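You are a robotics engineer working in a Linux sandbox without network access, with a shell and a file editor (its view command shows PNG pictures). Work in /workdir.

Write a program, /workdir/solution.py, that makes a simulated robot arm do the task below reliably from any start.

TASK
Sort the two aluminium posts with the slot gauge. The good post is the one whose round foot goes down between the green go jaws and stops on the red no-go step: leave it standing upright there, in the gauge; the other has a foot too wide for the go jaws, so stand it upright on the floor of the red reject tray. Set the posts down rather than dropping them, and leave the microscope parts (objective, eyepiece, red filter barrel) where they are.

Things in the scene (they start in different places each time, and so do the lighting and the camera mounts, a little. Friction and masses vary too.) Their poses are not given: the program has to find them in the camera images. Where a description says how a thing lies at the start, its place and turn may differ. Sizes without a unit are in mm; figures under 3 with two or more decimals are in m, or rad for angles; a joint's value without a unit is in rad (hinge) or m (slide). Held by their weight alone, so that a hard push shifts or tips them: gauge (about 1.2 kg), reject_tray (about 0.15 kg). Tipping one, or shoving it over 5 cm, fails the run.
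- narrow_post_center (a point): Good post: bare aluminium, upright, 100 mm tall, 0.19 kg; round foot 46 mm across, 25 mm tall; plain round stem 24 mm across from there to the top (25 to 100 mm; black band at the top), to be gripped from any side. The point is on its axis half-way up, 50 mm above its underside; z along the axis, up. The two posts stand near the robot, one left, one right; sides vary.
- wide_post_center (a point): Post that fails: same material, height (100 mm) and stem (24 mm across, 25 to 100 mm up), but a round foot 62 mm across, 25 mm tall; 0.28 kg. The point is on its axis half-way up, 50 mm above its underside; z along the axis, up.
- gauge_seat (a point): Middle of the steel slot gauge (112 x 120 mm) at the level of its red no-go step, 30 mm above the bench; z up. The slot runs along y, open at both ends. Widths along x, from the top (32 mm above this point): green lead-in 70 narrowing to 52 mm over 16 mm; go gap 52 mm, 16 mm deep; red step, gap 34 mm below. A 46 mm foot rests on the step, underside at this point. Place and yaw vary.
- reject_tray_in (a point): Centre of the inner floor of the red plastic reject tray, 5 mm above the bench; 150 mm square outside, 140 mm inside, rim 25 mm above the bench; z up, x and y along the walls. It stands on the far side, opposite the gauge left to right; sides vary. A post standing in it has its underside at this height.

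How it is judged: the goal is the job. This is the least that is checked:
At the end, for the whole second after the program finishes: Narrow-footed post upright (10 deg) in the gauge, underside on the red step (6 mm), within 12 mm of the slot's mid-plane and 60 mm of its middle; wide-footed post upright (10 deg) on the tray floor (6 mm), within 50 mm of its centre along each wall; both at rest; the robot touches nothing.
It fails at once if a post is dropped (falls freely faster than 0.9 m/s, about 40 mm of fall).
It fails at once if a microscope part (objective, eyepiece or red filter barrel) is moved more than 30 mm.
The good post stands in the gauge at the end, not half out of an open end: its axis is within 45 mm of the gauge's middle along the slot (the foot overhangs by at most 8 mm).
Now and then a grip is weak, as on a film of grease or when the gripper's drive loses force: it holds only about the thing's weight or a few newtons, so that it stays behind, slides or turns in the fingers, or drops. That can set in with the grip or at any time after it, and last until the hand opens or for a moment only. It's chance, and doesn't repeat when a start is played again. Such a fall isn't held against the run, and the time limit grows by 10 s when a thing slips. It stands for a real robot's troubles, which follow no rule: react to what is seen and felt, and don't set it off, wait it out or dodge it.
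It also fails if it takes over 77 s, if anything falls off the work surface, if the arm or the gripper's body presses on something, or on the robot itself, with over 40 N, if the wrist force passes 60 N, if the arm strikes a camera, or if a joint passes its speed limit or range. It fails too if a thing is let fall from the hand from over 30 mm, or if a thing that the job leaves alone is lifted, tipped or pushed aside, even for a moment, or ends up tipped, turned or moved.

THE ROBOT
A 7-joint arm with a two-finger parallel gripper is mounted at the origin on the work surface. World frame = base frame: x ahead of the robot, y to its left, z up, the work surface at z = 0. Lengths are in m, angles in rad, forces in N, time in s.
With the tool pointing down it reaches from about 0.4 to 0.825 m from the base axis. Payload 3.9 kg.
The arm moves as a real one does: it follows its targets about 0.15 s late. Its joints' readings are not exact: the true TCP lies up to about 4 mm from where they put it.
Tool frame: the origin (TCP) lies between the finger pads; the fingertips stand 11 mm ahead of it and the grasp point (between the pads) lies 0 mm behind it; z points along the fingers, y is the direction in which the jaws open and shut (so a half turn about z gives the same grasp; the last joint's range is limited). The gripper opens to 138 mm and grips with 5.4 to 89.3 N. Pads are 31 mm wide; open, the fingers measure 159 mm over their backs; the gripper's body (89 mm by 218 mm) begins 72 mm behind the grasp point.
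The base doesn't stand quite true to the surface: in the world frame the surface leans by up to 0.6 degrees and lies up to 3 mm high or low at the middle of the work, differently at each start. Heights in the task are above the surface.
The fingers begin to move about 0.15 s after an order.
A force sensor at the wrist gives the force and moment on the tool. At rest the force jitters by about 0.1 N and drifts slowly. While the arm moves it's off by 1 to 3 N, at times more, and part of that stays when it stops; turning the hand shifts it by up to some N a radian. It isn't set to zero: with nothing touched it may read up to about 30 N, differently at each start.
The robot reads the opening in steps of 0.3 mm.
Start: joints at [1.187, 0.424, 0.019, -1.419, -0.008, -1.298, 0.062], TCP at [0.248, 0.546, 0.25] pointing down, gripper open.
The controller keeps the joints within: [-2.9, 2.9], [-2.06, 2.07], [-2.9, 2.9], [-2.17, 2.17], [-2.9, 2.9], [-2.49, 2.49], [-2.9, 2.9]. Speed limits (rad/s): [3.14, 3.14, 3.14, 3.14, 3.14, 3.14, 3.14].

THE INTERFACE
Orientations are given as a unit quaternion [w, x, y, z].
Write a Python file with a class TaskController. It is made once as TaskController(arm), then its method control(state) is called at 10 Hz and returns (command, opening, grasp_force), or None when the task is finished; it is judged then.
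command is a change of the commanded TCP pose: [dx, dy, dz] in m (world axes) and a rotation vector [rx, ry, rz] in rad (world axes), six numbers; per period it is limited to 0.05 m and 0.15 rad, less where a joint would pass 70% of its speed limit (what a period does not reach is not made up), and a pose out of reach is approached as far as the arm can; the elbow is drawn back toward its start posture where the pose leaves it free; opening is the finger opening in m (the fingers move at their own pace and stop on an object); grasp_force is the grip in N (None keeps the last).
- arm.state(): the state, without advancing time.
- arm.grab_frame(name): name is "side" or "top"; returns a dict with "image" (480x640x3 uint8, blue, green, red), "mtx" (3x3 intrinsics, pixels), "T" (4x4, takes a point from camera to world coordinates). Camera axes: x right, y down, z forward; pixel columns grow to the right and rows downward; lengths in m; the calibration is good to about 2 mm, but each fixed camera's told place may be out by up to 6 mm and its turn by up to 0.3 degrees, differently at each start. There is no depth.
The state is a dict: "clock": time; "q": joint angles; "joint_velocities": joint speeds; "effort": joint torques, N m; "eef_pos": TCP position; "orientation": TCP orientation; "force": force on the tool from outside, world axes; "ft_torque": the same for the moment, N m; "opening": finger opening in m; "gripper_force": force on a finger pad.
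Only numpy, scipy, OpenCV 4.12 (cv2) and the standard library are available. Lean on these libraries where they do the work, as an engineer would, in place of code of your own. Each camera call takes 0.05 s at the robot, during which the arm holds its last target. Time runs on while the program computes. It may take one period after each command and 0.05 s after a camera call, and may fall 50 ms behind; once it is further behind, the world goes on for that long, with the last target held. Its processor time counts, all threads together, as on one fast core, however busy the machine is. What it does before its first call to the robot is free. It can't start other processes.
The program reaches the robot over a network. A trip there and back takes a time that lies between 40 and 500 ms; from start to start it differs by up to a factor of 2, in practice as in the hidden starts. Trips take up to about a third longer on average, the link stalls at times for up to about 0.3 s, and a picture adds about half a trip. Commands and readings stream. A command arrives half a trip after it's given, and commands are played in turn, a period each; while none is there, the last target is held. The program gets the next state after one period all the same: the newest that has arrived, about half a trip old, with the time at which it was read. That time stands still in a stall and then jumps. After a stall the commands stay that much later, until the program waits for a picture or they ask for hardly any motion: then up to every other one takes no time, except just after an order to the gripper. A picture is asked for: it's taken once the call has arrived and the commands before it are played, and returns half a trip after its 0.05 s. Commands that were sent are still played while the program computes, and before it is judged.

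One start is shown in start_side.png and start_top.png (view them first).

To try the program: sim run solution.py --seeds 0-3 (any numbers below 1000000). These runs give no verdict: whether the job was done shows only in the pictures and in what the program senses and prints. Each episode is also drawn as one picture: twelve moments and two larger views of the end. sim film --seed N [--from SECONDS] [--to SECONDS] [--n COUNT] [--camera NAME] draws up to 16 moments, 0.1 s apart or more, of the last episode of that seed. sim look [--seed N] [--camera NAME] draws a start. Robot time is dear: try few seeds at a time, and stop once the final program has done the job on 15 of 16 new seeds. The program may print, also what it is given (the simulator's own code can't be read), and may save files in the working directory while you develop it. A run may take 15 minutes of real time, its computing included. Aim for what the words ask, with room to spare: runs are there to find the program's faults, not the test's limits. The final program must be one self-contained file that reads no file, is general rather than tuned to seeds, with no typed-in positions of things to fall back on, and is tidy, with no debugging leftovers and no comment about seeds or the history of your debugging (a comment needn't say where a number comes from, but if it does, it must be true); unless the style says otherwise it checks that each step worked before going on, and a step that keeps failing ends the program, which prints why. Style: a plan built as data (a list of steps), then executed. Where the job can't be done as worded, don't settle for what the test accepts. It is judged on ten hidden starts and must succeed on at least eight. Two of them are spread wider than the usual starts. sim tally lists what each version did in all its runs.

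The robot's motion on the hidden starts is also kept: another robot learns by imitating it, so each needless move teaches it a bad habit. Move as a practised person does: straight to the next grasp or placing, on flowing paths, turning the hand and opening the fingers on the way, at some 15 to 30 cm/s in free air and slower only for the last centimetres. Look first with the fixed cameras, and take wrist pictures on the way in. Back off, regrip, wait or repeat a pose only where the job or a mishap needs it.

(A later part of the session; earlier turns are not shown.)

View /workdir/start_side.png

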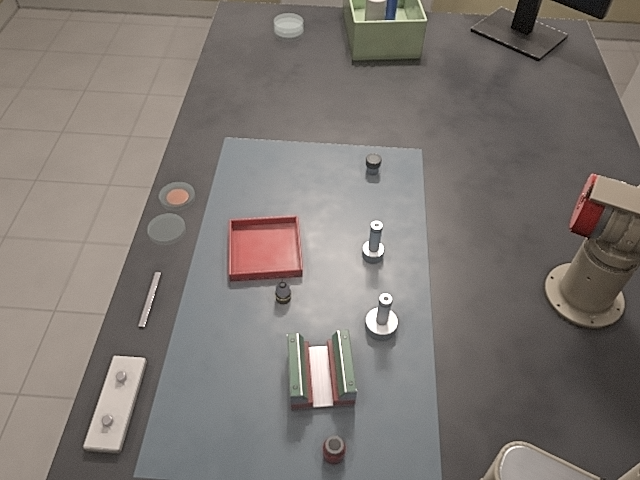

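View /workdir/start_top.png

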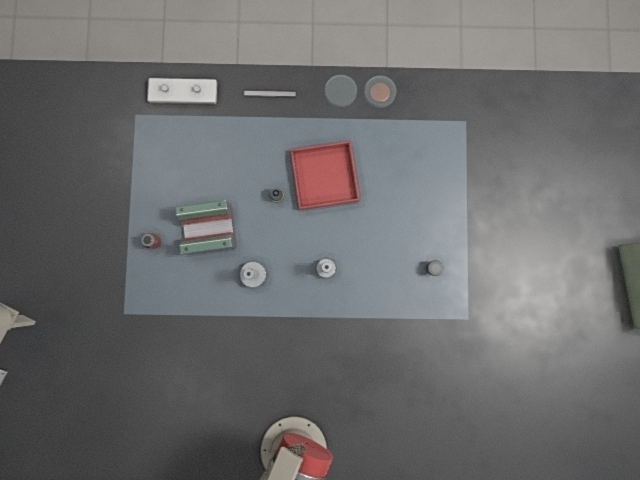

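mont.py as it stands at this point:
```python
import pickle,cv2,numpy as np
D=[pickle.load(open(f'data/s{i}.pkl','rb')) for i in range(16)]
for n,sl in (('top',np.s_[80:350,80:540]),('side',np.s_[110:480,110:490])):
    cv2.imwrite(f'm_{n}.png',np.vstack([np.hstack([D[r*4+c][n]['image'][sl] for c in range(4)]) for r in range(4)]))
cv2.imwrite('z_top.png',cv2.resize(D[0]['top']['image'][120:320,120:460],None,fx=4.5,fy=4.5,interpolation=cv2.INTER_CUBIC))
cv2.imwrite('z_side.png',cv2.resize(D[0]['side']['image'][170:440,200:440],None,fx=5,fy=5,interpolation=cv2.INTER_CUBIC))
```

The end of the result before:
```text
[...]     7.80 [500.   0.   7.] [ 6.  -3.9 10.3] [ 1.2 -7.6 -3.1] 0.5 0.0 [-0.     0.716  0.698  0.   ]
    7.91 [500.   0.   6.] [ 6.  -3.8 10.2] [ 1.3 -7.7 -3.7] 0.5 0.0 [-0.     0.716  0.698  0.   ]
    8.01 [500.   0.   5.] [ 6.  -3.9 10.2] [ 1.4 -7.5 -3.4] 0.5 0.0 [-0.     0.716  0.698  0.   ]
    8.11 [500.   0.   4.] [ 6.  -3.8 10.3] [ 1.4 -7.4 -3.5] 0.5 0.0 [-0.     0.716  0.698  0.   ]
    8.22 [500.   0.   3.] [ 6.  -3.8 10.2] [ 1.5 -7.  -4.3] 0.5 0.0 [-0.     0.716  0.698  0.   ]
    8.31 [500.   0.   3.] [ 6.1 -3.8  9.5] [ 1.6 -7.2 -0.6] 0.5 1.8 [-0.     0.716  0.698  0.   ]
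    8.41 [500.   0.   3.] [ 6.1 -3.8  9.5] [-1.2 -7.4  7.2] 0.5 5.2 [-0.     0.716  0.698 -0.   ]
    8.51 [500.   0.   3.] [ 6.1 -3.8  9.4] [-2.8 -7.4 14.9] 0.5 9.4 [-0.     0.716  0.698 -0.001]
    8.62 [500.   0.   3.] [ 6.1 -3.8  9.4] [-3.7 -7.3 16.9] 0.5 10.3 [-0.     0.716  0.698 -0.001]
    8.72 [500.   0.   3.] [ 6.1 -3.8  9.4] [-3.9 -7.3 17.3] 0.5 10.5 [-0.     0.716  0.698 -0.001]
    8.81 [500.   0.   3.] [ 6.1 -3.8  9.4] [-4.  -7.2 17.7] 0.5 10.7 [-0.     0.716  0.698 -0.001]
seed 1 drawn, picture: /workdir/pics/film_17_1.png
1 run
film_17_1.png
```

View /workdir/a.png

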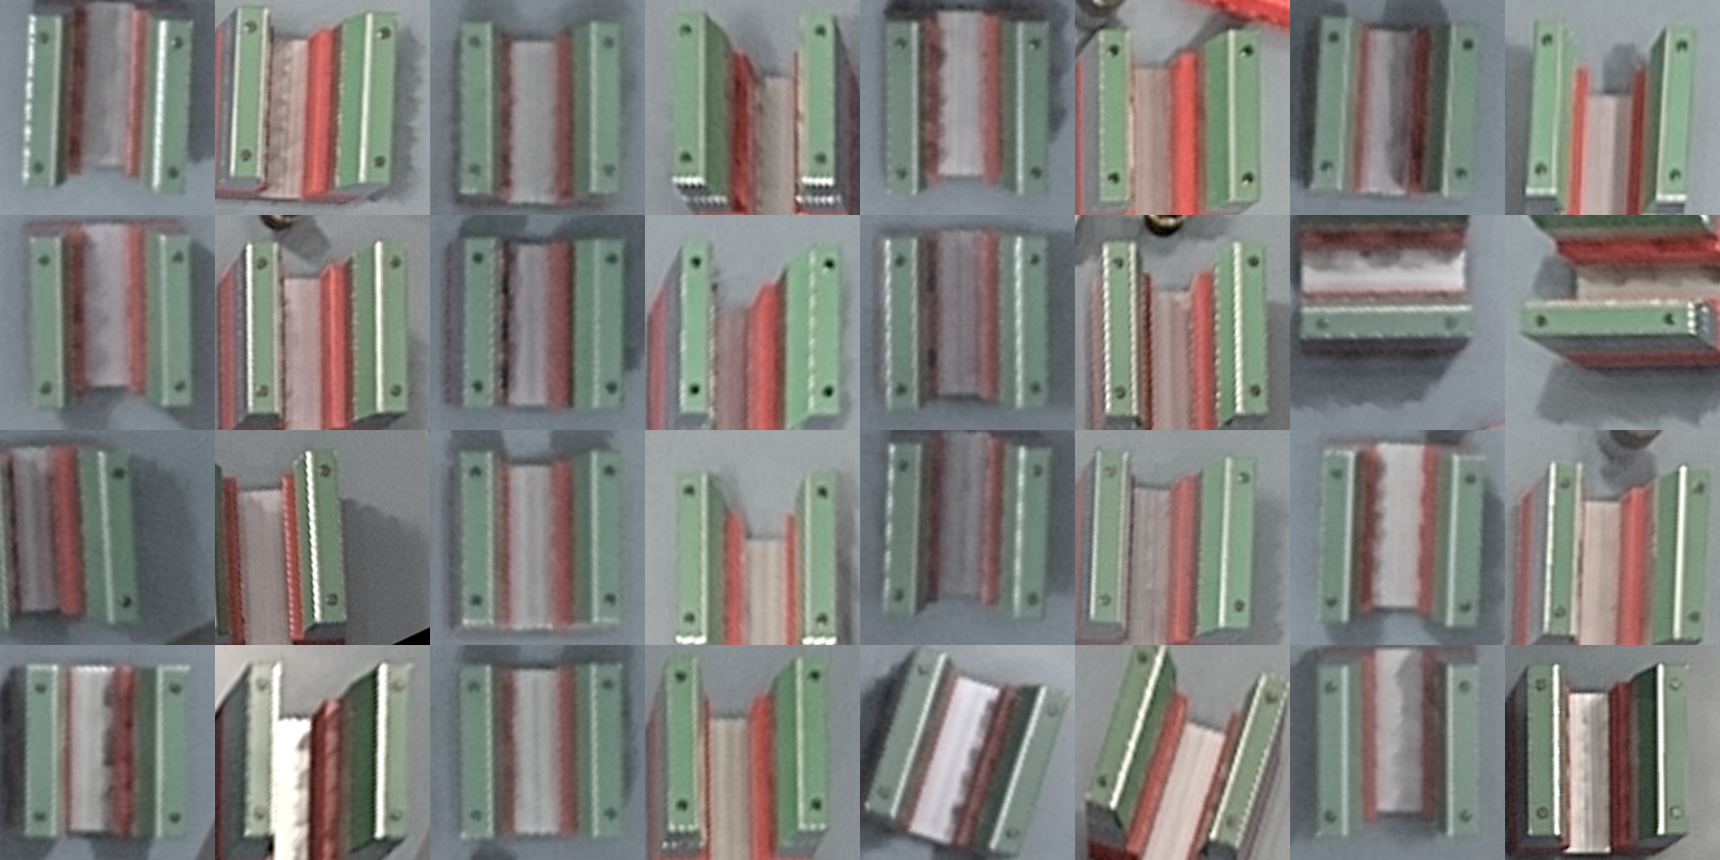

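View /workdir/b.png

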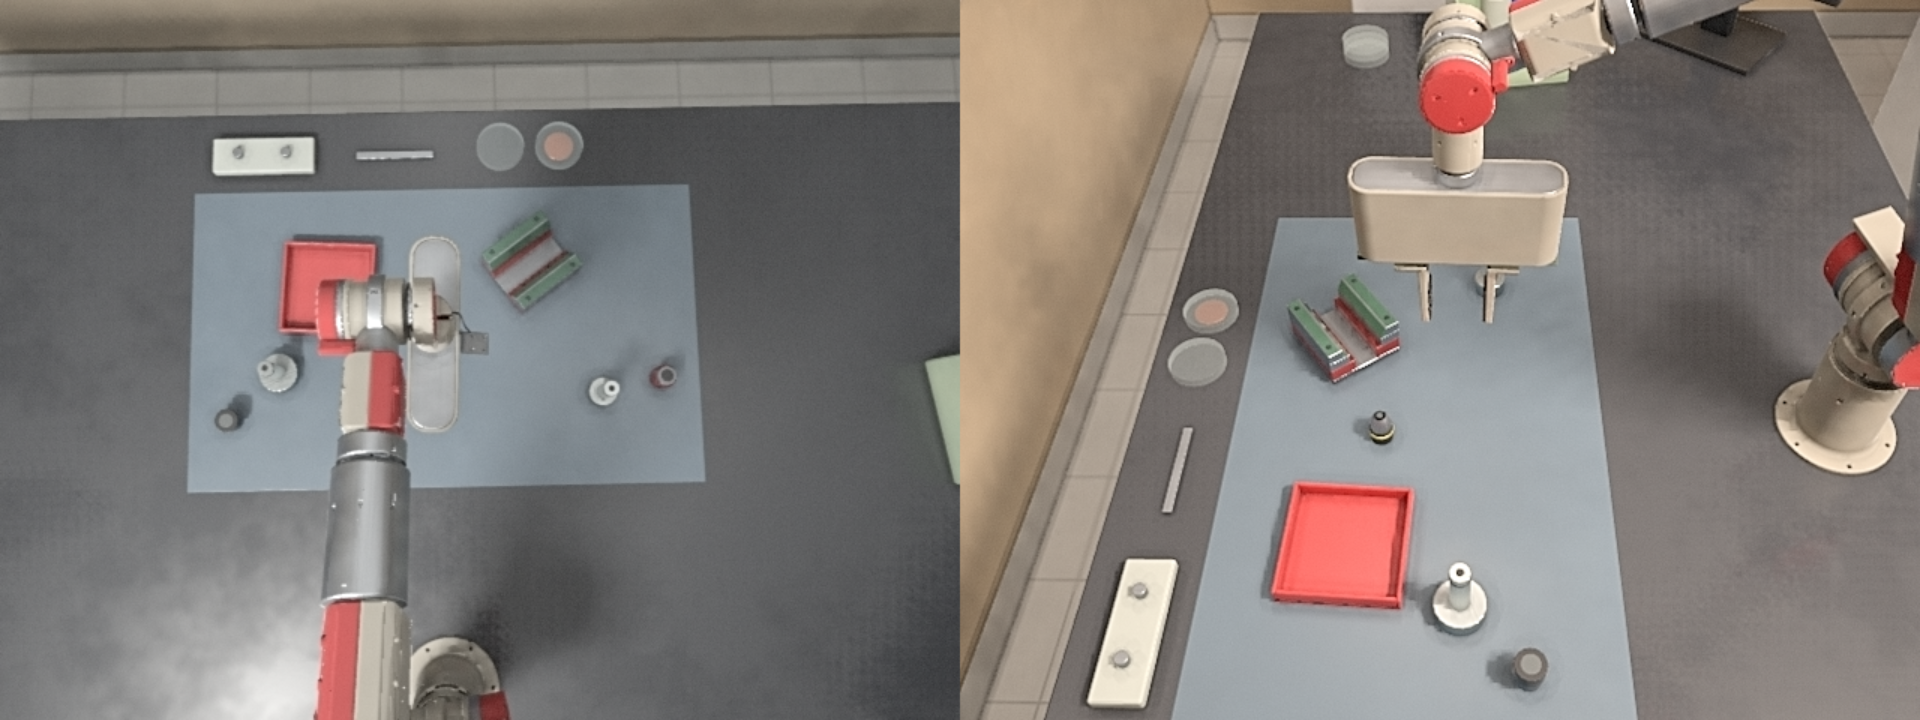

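```bash
cd /workdir; cat > p1.py <<'E'
"""Sort two posts: the narrow-footed one into the slot gauge, the other into the reject tray.

The two fixed cameras locate everything, a plan is built as a list of steps, and the steps are
run one by one. Each step checks its result; after a mishap the scene is surveyed again and a
new plan is built from what is seen. Units are m, rad, N and s.
"""
from collections import Counter, deque, namedtuple
from dataclasses import dataclass

import cv2
import numpy as np
from scipy import ndimage, optimize
from scipy.spatial.transform import Rotation

cv2.setNumThreads(1)

# The things.
FOOT_RADIUS = {"narrow": 0.023, "wide": 0.031}
FOOT_HEIGHT = 0.025
STEM_RADIUS = 0.012
POST_HEIGHT = 0.100
GAUGE_SEAT = 0.030
GAUGE_TOP = 0.062
GAUGE_SCREWS = np.array([(x, y) for x in (-0.047, 0.047) for y in (-0.045, 0.045)])
TRAY_FLOOR = 0.005
TRAY_RIM = 0.025
SEARCH_LOW, SEARCH_HIGH = np.array([0.20, -0.62]), np.array([0.95, 0.62])

#CONST
UP = np.array([0.0, 0.0, 1.0])


class Mishap(Exception):
    """A step did not have the result it should have."""


def unit(v):
    return v / (np.linalg.norm(v, axis=-1, keepdims=True) + 1e-12)


def at_height(point, z):
    return np.array([point[0], point[1], z])


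def turn2d(yaw):
    return np.array([[np.cos(yaw), -np.sin(yaw)], [np.sin(yaw), np.cos(yaw)]])


@dataclass
class Fixture:
    """The gauge or the tray: the point where a post's underside belongs, and the yaw."""
    seat: np.ndarray
    yaw: float

    def local(self, point):
        return (point[:2] - self.seat[:2]) @ turn2d(self.yaw)


@dataclass
class Post:
    """A post's pose: the centre of its underside and the direction of its stem."""
    base: np.ndarray
    axis: np.ndarray


# ---------------------------------------------------------------------------------- seeing

class View:
    """One picture with its calibration."""

    def __init__(self, frame):
        self.image = frame["image"].astype(np.float32)
        self.grey = cv2.cvtColor(self.image, cv2.COLOR_BGR2GRAY)
        self.origin = frame["T"][:3, 3]
        self.matrix = frame["mtx"] @ np.linalg.inv(frame["T"])[:3]
        self.gradient = np.dstack([cv2.Sobel(self.grey, -1, dx, 1 - dx, scale=1 / 8) for dx in (1, 0)])
        # How much darker each pixel is than the darkest point of a small ring round it.
        smooth = cv2.GaussianBlur(self.grey, (0, 0), 0.7)
        ring = cv2.circle(np.zeros((7, 7), np.uint8), (3, 3), 3, 1)
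        self.spots = np.maximum(cv2.erode(smooth, ring) - smooth, 0)

    def project(self, points):
        h = points @ self.matrix[:, :3].T + self.matrix[:, 3]
        return h[..., :2] / h[..., 2:]

    def on_plane(self, pixels, z):
        """The points at height z that are seen at the given pixels."""
        rays = np.insert(pixels, 2, 1.0, axis=-1) @ np.linalg.inv(self.matrix[:, :3]).T
        return self.origin + rays * (z - self.origin[2]) / rays[..., 2:]

    def plan_view(self, layer, z, cell):
        """Resample a layer onto the search area at height z; columns run along x, rows along y."""
        grid = np.array([[cell, 0, SEARCH_LOW[0]], [0, cell, SEARCH_LOW[1]], [0, 0, z], [0, 0, 1]])
        size = tuple(int(n) for n in (SEARCH_HIGH - SEARCH_LOW) / cell)
        return cv2.warpPerspective(layer, self.matrix @ grid, size,
                                   flags=cv2.INTER_LINEAR | cv2.WARP_INVERSE_MAP)

    def dark_spots(self):
        """Pixel centres of small dark spots, such as the bore in the top of a post."""
        labels, _ = ndimage.label(self.spots > 4)
        distinct = np.unique(labels[self.spots > 18])
        return np.reshape(ndimage.center_of_mass(self.spots, labels, distinct), (-1, 2))[:, ::-1]


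def sample(layer, pixels):
    """Interpolate a layer at an (n, m, 2) array of pixels."""
    return cv2.remap(layer, pixels.astype(np.float32), None, cv2.INTER_LINEAR)


def match_shape(view, layer, z, shape, yaws):
    """Best (correlation, xy, yaw) of the flat pattern shape(|x|, |y|) lying at height z."""
    cell, half = 0.004, 27
    plan = view.plan_view(cv2.GaussianBlur(layer, (0, 0), 1.0), z, cell)
    ticks = np.arange(-half, half + 1) * cell
    grid = np.dstack(np.meshgrid(ticks, ticks))
    matches = []
    for yaw in yaws:
        local = np.abs(grid @ turn2d(yaw))
        pattern = cv2.GaussianBlur(shape(local[..., 0], local[..., 1]).astype(np.float32), (0, 0), 0.8)
        _, strength, _, (col, row) = cv2.minMaxLoc(cv2.matchTemplate(plan, pattern / pattern.std(), cv2.TM_CCOEFF))
        patch = plan[row:row + len(ticks), col:col + len(ticks)]
        correlation = cv2.matchTemplate(patch, pattern, cv2.TM_CCOEFF_NORMED).item()
        matches.append((strength, correlation, SEARCH_LOW + (np.array([col, row]) + half) * cell, yaw))
    return max(matches, key=lambda match: match[0])[1:]


def find_tray(top):
    blue, green, red = cv2.split(top.image)
    redness = np.clip(red - np.maximum(green, blue), 0, 40)
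    correlation, xy, yaw = match_shape(top, redness, TRAY_RIM, lambda x, y: np.maximum(x, y) < 0.075,
                                       np.radians(np.arange(-45, 45, 6)))
    if correlation < 0.6:
        raise Mishap("the reject tray is not to be seen")
    return Fixture(at_height(xy, TRAY_FLOOR), yaw)


def fit_screws(view, xy, yaw):
    """Refine the gauge's (x, y, yaw) on its four screws; None if they do not show."""
    spots = cv2.GaussianBlur(np.sqrt(view.spots), (0, 0), 1.0)
    pose = np.array([*xy, yaw])
    for shift, turn, n in ((0.022, 0.09, 21), (0.002, 0.02, 11)):
        shifts = np.linspace(-shift, shift, n)
        poses = pose + np.stack(np.meshgrid(shifts, shifts, np.linspace(-turn, turn, 9)), -1).reshape(-1, 3)
        screws = poses[:, None, :2] + GAUGE_SCREWS @ turn2d(poses[:, 2]).T
        seen = sample(spots, view.project(np.insert(screws, 2, GAUGE_TOP, axis=-1)))
        best = np.sqrt(seen).sum(axis=1).argmax()
        pose = poses[best]
    return pose if np.sum(seen[best] > 0.8) >= 3 else None


def find_gauge(views):
    def jaws_and_step(x, y):
        return (y < 0.060) * (1.0 * ((x > 0.028) & (x < 0.056)) - ((x > 0.016) & (x < 0.026)))

    blue, green, red = cv2.split(views[0].image)
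    greenness = np.clip(green - (red + blue) / 2, -15, 15)
    correlation, xy, yaw = match_shape(views[0], greenness, GAUGE_TOP, jaws_and_step,
                                       np.radians(np.arange(-90, 90, 5)))
    if correlation < 0.4:
        raise Mishap("the gauge is not to be seen")
    fits = [fit for view in views if (fit := fit_screws(view, xy, yaw)) is not None]
    pose = np.mean(fits or [(*xy, yaw)], axis=0)
    return Fixture(at_height(pose, GAUGE_SEAT), pose[2])


def outline(view, bases, axes, radius):
    """Edges of a post in n poses: pixels (n, m, 2), normals (n, m, 2) and visibility (n, m)."""
    bases, axes = bases[:, None], axes[:, None]
    sight = unit(view.origin - bases - axes * FOOT_HEIGHT)
    side = unit(np.cross(axes, sight))
    front = np.cross(side, axes)
    rise, run = np.sum(sight * axes, -1), np.sum(sight * front, -1)

    # Each point is (radius, angle from the front, height, whether it is on a rim or on a flank).
    rims = ((radius, 0.0, 20), (radius, FOOT_HEIGHT, 28), (STEM_RADIUS, POST_HEIGHT, 12))
    flanks = ((radius, np.linspace(0.005, 0.020, 3)), (STEM_RADIUS, np.linspace(0.032, 0.094, 8)))
    r, angle, h, on_rim = np.array(
        [(r, 2 * np.pi * (i + 0.5) / n, h, 1) for r, h, n in rims for i in range(n)]
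        + [(r, a, h, 0) for r, heights in flanks for h in heights for a in (-np.pi / 2, np.pi / 2)]).T
    u, v = r * np.cos(angle), r * np.sin(angle)
    points = bases + u[:, None] * front + v[:, None] * side + h[:, None] * axes
    tangents = np.where(on_rim[:, None], u[:, None] * side - v[:, None] * front, r[:, None] * axes)

    face_shows = np.where(h == 0, rise < 0, rise > 0)
    slope = run / np.where(np.abs(rise) < 1e-6, 1e-6, rise)
    behind_foot = (h > FOOT_HEIGHT) & (rise < 0) & (np.hypot(u + (FOOT_HEIGHT - h) * slope, v) < radius)
    nearest_stem = np.clip(0, u, u + (POST_HEIGHT - h) * np.abs(slope))
    behind_stem = (h == FOOT_HEIGHT) & (np.hypot(nearest_stem, v) < STEM_RADIUS)
    visible = ((on_rim == 0) | face_shows | (u > 0)) & ~behind_foot & ~behind_stem

    pixels = view.project(points)
    along = unit(view.project(points + 0.05 * tangents) - pixels)
    return pixels, along[..., ::-1] * (1, -1), visible


def outline_score(view, bases, axes, radius):
    """How well the picture's edges follow a post's outline in each of n poses, at most 1."""
    pixels, normals, visible = outline(view, bases, axes, radius)
    gradient = sample(view.gradient, pixels)
    across = np.sum(gradient * normals, -1) ** 2
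    total = np.sum(gradient ** 2, -1)
    agreement = (across / (total + 1e-6)) ** 3 * total / (total + 25)
    return np.sum(agreement * visible, 1) / np.sum(visible, 1)


def standing_candidates(view, name, level):
    """Undersides, with scores, of the posts that one view shows standing at the given level."""
    bases = view.on_plane(view.dark_spots(), level + POST_HEIGHT) - POST_HEIGHT * UP
    bases = bases[np.all((bases[:, :2] > SEARCH_LOW) & (bases[:, :2] < SEARCH_HIGH), axis=1)]
    if not len(bases):
        return []
    return list(zip(bases, outline_score(view, bases, np.tile(UP, (len(bases), 1)), FOOT_RADIUS[name])))
E
cat > t1.py <<'E'
from p1 import *
import pickle,time
np.set_printoptions(precision=1,suppress=True,linewidth=200)
for i in range(16):
    d=pickle.load(open(f'data/s{i}.pkl','rb')); t=time.process_time()
    V=[View(d[n]) for n in('top','side')]
    tr=find_tray(V[0]); g=find_gauge(V)
    f=[fit_screws(v,g.seat[:2],g.yaw) for v in V]
    print(i,d['st']['eef_pos']*1e3,'tray',tr.seat[:2]*1e3,'g',g.seat[:2]*1e3,round(np.degrees(g.yaw)),'diff',(f[0]-f[1])*[1e3,1e3,57] if f[0] is not None and f[1] is not None else f)
    for n in FOOT_RADIUS:
        c=[standing_candidates(v,n,0) for v in V]
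        P=sorted([(s+t_,s,t_,a,b) for a,s in c[0] for b,t_ in c[1] if np.linalg.norm(a-b)<.028],key=lambda x:-x[0])
        print('    ',n,P[0][3][:2]*1e3,(P[0][3]-P[0][4])[:2]*1e3,[('%.2f %.2f'%p[1:3]) for p in P[:4]])
    print('   t',round(time.process_time()-t,2))
E
python3 t1.py
```

View /workdir/pics/film_17_1.png

```text
0 [241.2 550.7 249. ] tray [ 688. -176.] g [620.9 176.3] -39 diff [ 8.4  2.6 -0.6]
     narrow [ 525.6 -160.2] [ 7.1 -1.9] ['0.26 0.43']
     wide [ 525.6 -160.2] [ 7.1 -1.9] ['0.72 0.78']
   t 0.13
1 [241.9 550.3 243.1] tray [632. 196.] g [ 668.6 -138.5] 36 diff [-2.4  7.6  0.6]
     narrow [ 455.3 -246.2] [-3.1  9. ] ['0.75 0.66', '0.29 0.46', '0.25 0.19', '0.23 0.20']
     wide [496.9 277.8] [-3.7  8.4] ['0.59 0.80', '0.43 0.34', '0.21 0.17', '0.18 0.18']
   t 0.12
2 [243.5 550.  249. ] tray [ 656. -112.] g [647.1  97. ] -33 diff [-0.8 -4.4 -0.3]
     narrow [490.4 -47.9] [-2.9 -7.3] ['0.61 0.71', '0.40 0.39']
     wide [563.7 215. ] [-1.2 -3.5] ['0.75 0.75', '0.24 0.33']
   t 0.11
3 [246.3 548.6 249. ] tray [660. 192.] g [ 607.8 -137.8] 7 diff [ 0.  -0.8  1.1]
     narrow [484.4  39.5] [ 0.4 -4.5] ['0.66 0.75', '0.24 0.48']
     wide [ 452.4 -182.7] [ 0.9 -4. ] ['0.73 0.77', '0.31 0.39']
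   t 0.1
4 [240.3 550.1 249. ] tray [ 652. -128.] g [633.3 110. ] -33 diff [-2.8 -0.8 -1.3]
     narrow [ 459.7 -129.4] [-4.6  0.1] ['0.77 0.61', '0.28 0.41']
     wide [423.3 141.3] [-3.   0.7] ['0.78 0.79', '0.44 0.38']
   t 0.14
5 [241.4 550.5 243. ] tray [652. 156.] g [ 679.9 -159.7] -17 diff [-2.2 -2.2 -0.9]
     narrow [436.   60.2] [-0.7  0.1] ['0.64 0.80', '0.16 0.35']
     wide [ 479.1 -136.5] [-2.1 -1.5] ['0.64 0.77', '0.25 0.40']
   t 0.17
6 [241.7 550.2 243.1] tray [ 600. -272.] g [624.1  92. ] -10 diff [-3.2 -0.8  0.1]
     narrow [ 573.4 -117.4] [-1.9 -1.3] ['0.71 0.66', '0.30 0.38']
     wide [507.  -7.] [-2.8 -1.6] ['0.78 0.72', '0.33 0.33']
   t 0.15
7 [245.2 548.7 243. ] tray [672. 128.] g [ 660.8 -109.5] -22 diff [-3.6 -1.2  1.1]
     narrow [450.7 180.6] [-2.8 -1.1] ['0.72 0.71', '0.28 0.42']
     wide [ 405.6 -211.2] [-3.8 -3.2] ['0.74 0.74', '0.45 0.40']
   t 0.11
8 [240.6 547.1 245.8] tray [ 652. -292.] g [653. 293.] 23 diff [4.  4.8 0. ]
     narrow [506.1 177.6] [4.2 4.8] ['0.72 0.74', '0.21 0.44', '0.18 0.27']
     wide [546.4 -34. ] [3.4 4.9] ['0.72 0.78', '0.36 0.40', '0.16 0.30']
   t 0.17
9 [241.3 550.6 243.1] tray [692. 192.] g [ 683.5 -105.1] 23 diff [  7.  -12.4  -0.9]
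     narrow [ 546.  -160.7] [  4.6 -11.4] ['0.74 0.80', '0.16 0.42']
     wide [520.4  82.7] [ 5.9 -8.3] ['0.60 0.82', '0.40 0.39']
   t 0.17
10 [241.9 550.6 249.1] tray [ 604. -316.] g [654.3 171.5] -28 diff [ 1.8 -6.2 -0.9]
     narrow [503.6  -2.3] [ 1.4 -6.6] ['0.79 0.74']
     wide [503.6  -2.3] [ 1.4 -6.6] ['0.45 0.37']
   t 0.12
11 [246.6 548.  249. ] tray [ 516. -244.] g [587.5  71.2] -38 diff [-12.    0.    0.6]
     narrow [426.4 -74.9] [-11.7   0.1] ['0.68 0.69', '0.25 0.41']
     wide [475.8 202.3] [-11.7  -0.2] ['0.67 0.79', '0.37 0.36']
   t 0.11
12 [246.9 548.2 243.1] tray [532. 340.] g [ 703.7 -128.2] -26 diff [-3.6  1.2 -0.3]
     narrow [430.  -14.7] [-1.5  3.1] ['0.65 0.82', '0.18 0.42']
     wide [ 423.2 -181.8] [-3.3  4.5] ['0.71 0.86', '0.27 0.43']
   t 0.11
13 [240.7 551.1 249. ] tray [612. 240.] g [ 534.9 -107. ] -19 diff [ 7.2  3.6 -0.6]
     narrow [381.4 211. ] [7.5 6.2] ['0.71 0.79', '0.12 0.40', '0.11 0.13']
     wide [443.6 -25.3] [7.7 5.2] ['0.58 0.77', '0.47 0.39', '0.14 0.14']
   t 0.1
14 [246.2 548.2 243. ] tray [548. 108.] g [ 688.8 -133.8] 30 diff [-4.4  8.   0.3]
     narrow [ 388.8 -209.2] [-5.3  5.2] ['0.12 0.44']
     wide [ 388.8 -209.2] [-5.3  5.2] ['0.59 0.67']
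   t 0.18
15 [243.3 549.8 249. ] tray [ 532. -164.] g [556.  260.4] -37 diff [array([ 0.6,  0.3, -0.6]), None]
     narrow [ 405.  -295.2] [ 3.6 -6.7] ['0.74 0.70', '0.35 0.51']
     wide [470.3 143.8] [ 2.7 -2.2] ['0.74 0.85', '0.45 0.39']
   t 0.11
```

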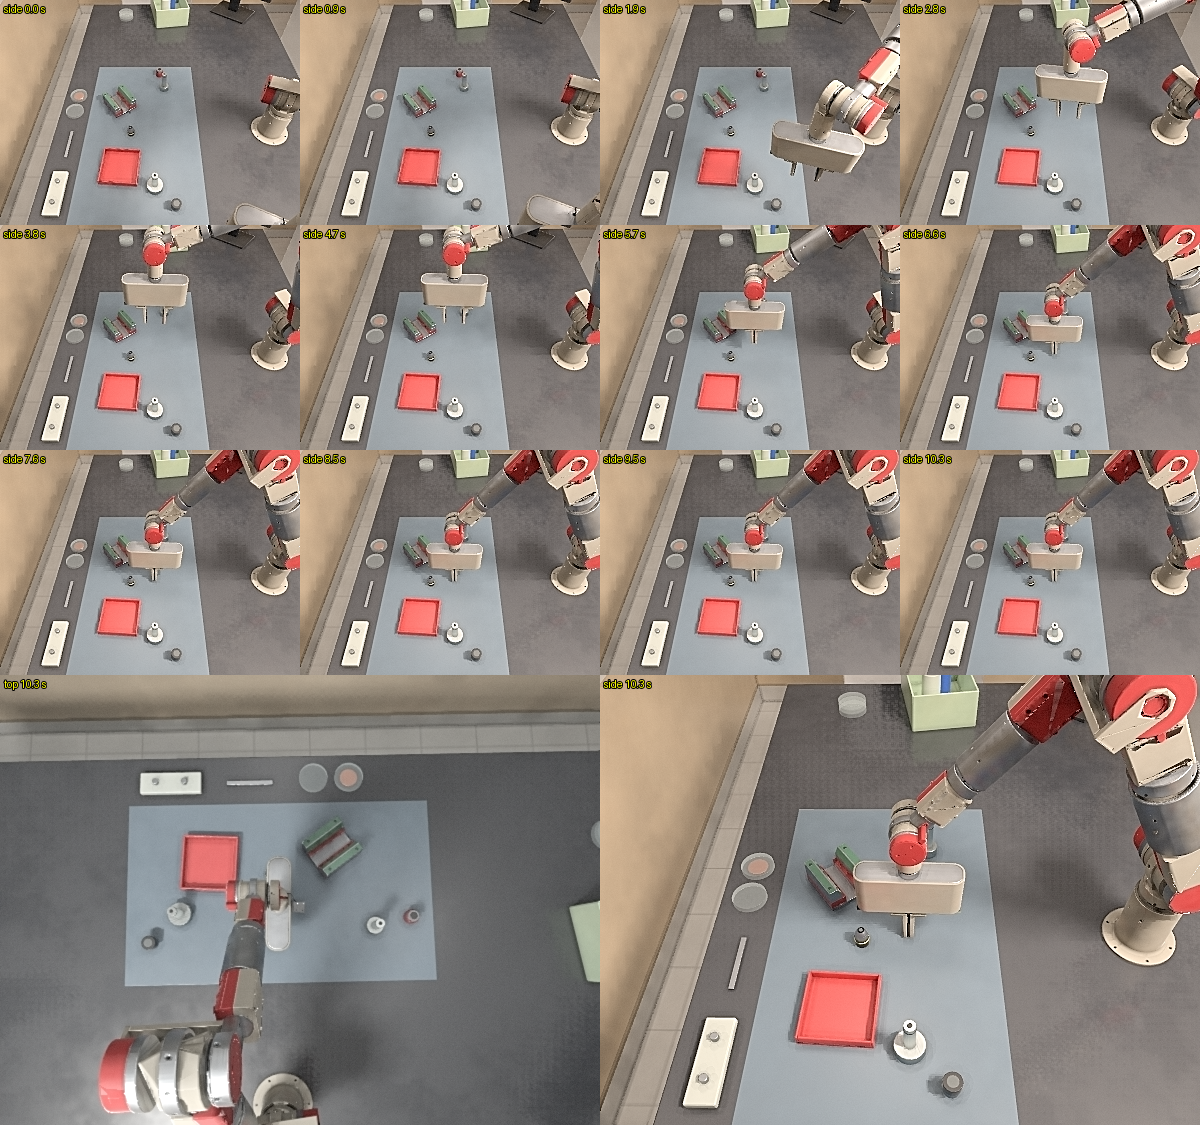

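```bash
cd /workdir; cat > t2.py <<'E'
from p1 import *
import pickle
out=[]
for i,n in((0,'narrow'),(10,'wide'),(14,'narrow'),(15,None)):
    d=pickle.load(open(f'data/s{i}.pkl','rb'));V=[View(d[k]) for k in('top','side')]
    if n:
        c=[max(standing_candidates(v,n,0),key=lambda x:x[1]) for v in V];print(c,[len(v.dark_spots()) for v in V]); p=max(c,key=lambda x:x[1])[0]+.07*UP
    else: p=np.array([.556,.26,.062])
    row=[]
    for v in V:
        x,y=v.project(p).astype(int); s=np.s_[y-45:y+45,x-45:x+45]
        row+=[v.image[s],np.dstack([v.spots[s]*8]*3)]
    out.append(np.hstack(row))
cv2.imwrite('a.png',cv2.resize(np.clip(np.vstack(out),0,255).astype(np.uint8),None,fx=4,fy=4,interpolation=0))
E
python3 t2.py
```

View /workdir/a.png

```text
[(array([4.79640359e-01, 2.62274635e-01, 8.32667268e-17]), np.float64(0.7892609057772649)), (array([ 5.18527609e-01, -1.58306869e-01, -1.38777878e-16]), np.float64(0.4267479901023721))] [10, 17]
[(array([5.44675233e-01, 2.84026342e-01, 8.32667268e-17]), np.float64(0.6899223028579092)), (array([5.02178091e-01, 4.37936339e-03, 8.32667268e-17]), np.float64(0.36894495888717893))] [9, 8]
[(array([3.72162806e-01, 2.40053066e-01, 8.32667268e-17]), np.float64(0.789052572121927)), (array([ 3.94072964e-01, -2.14373298e-01, -2.77555756e-17]), np.float64(0.43753352646977917))] [6, 13]
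```

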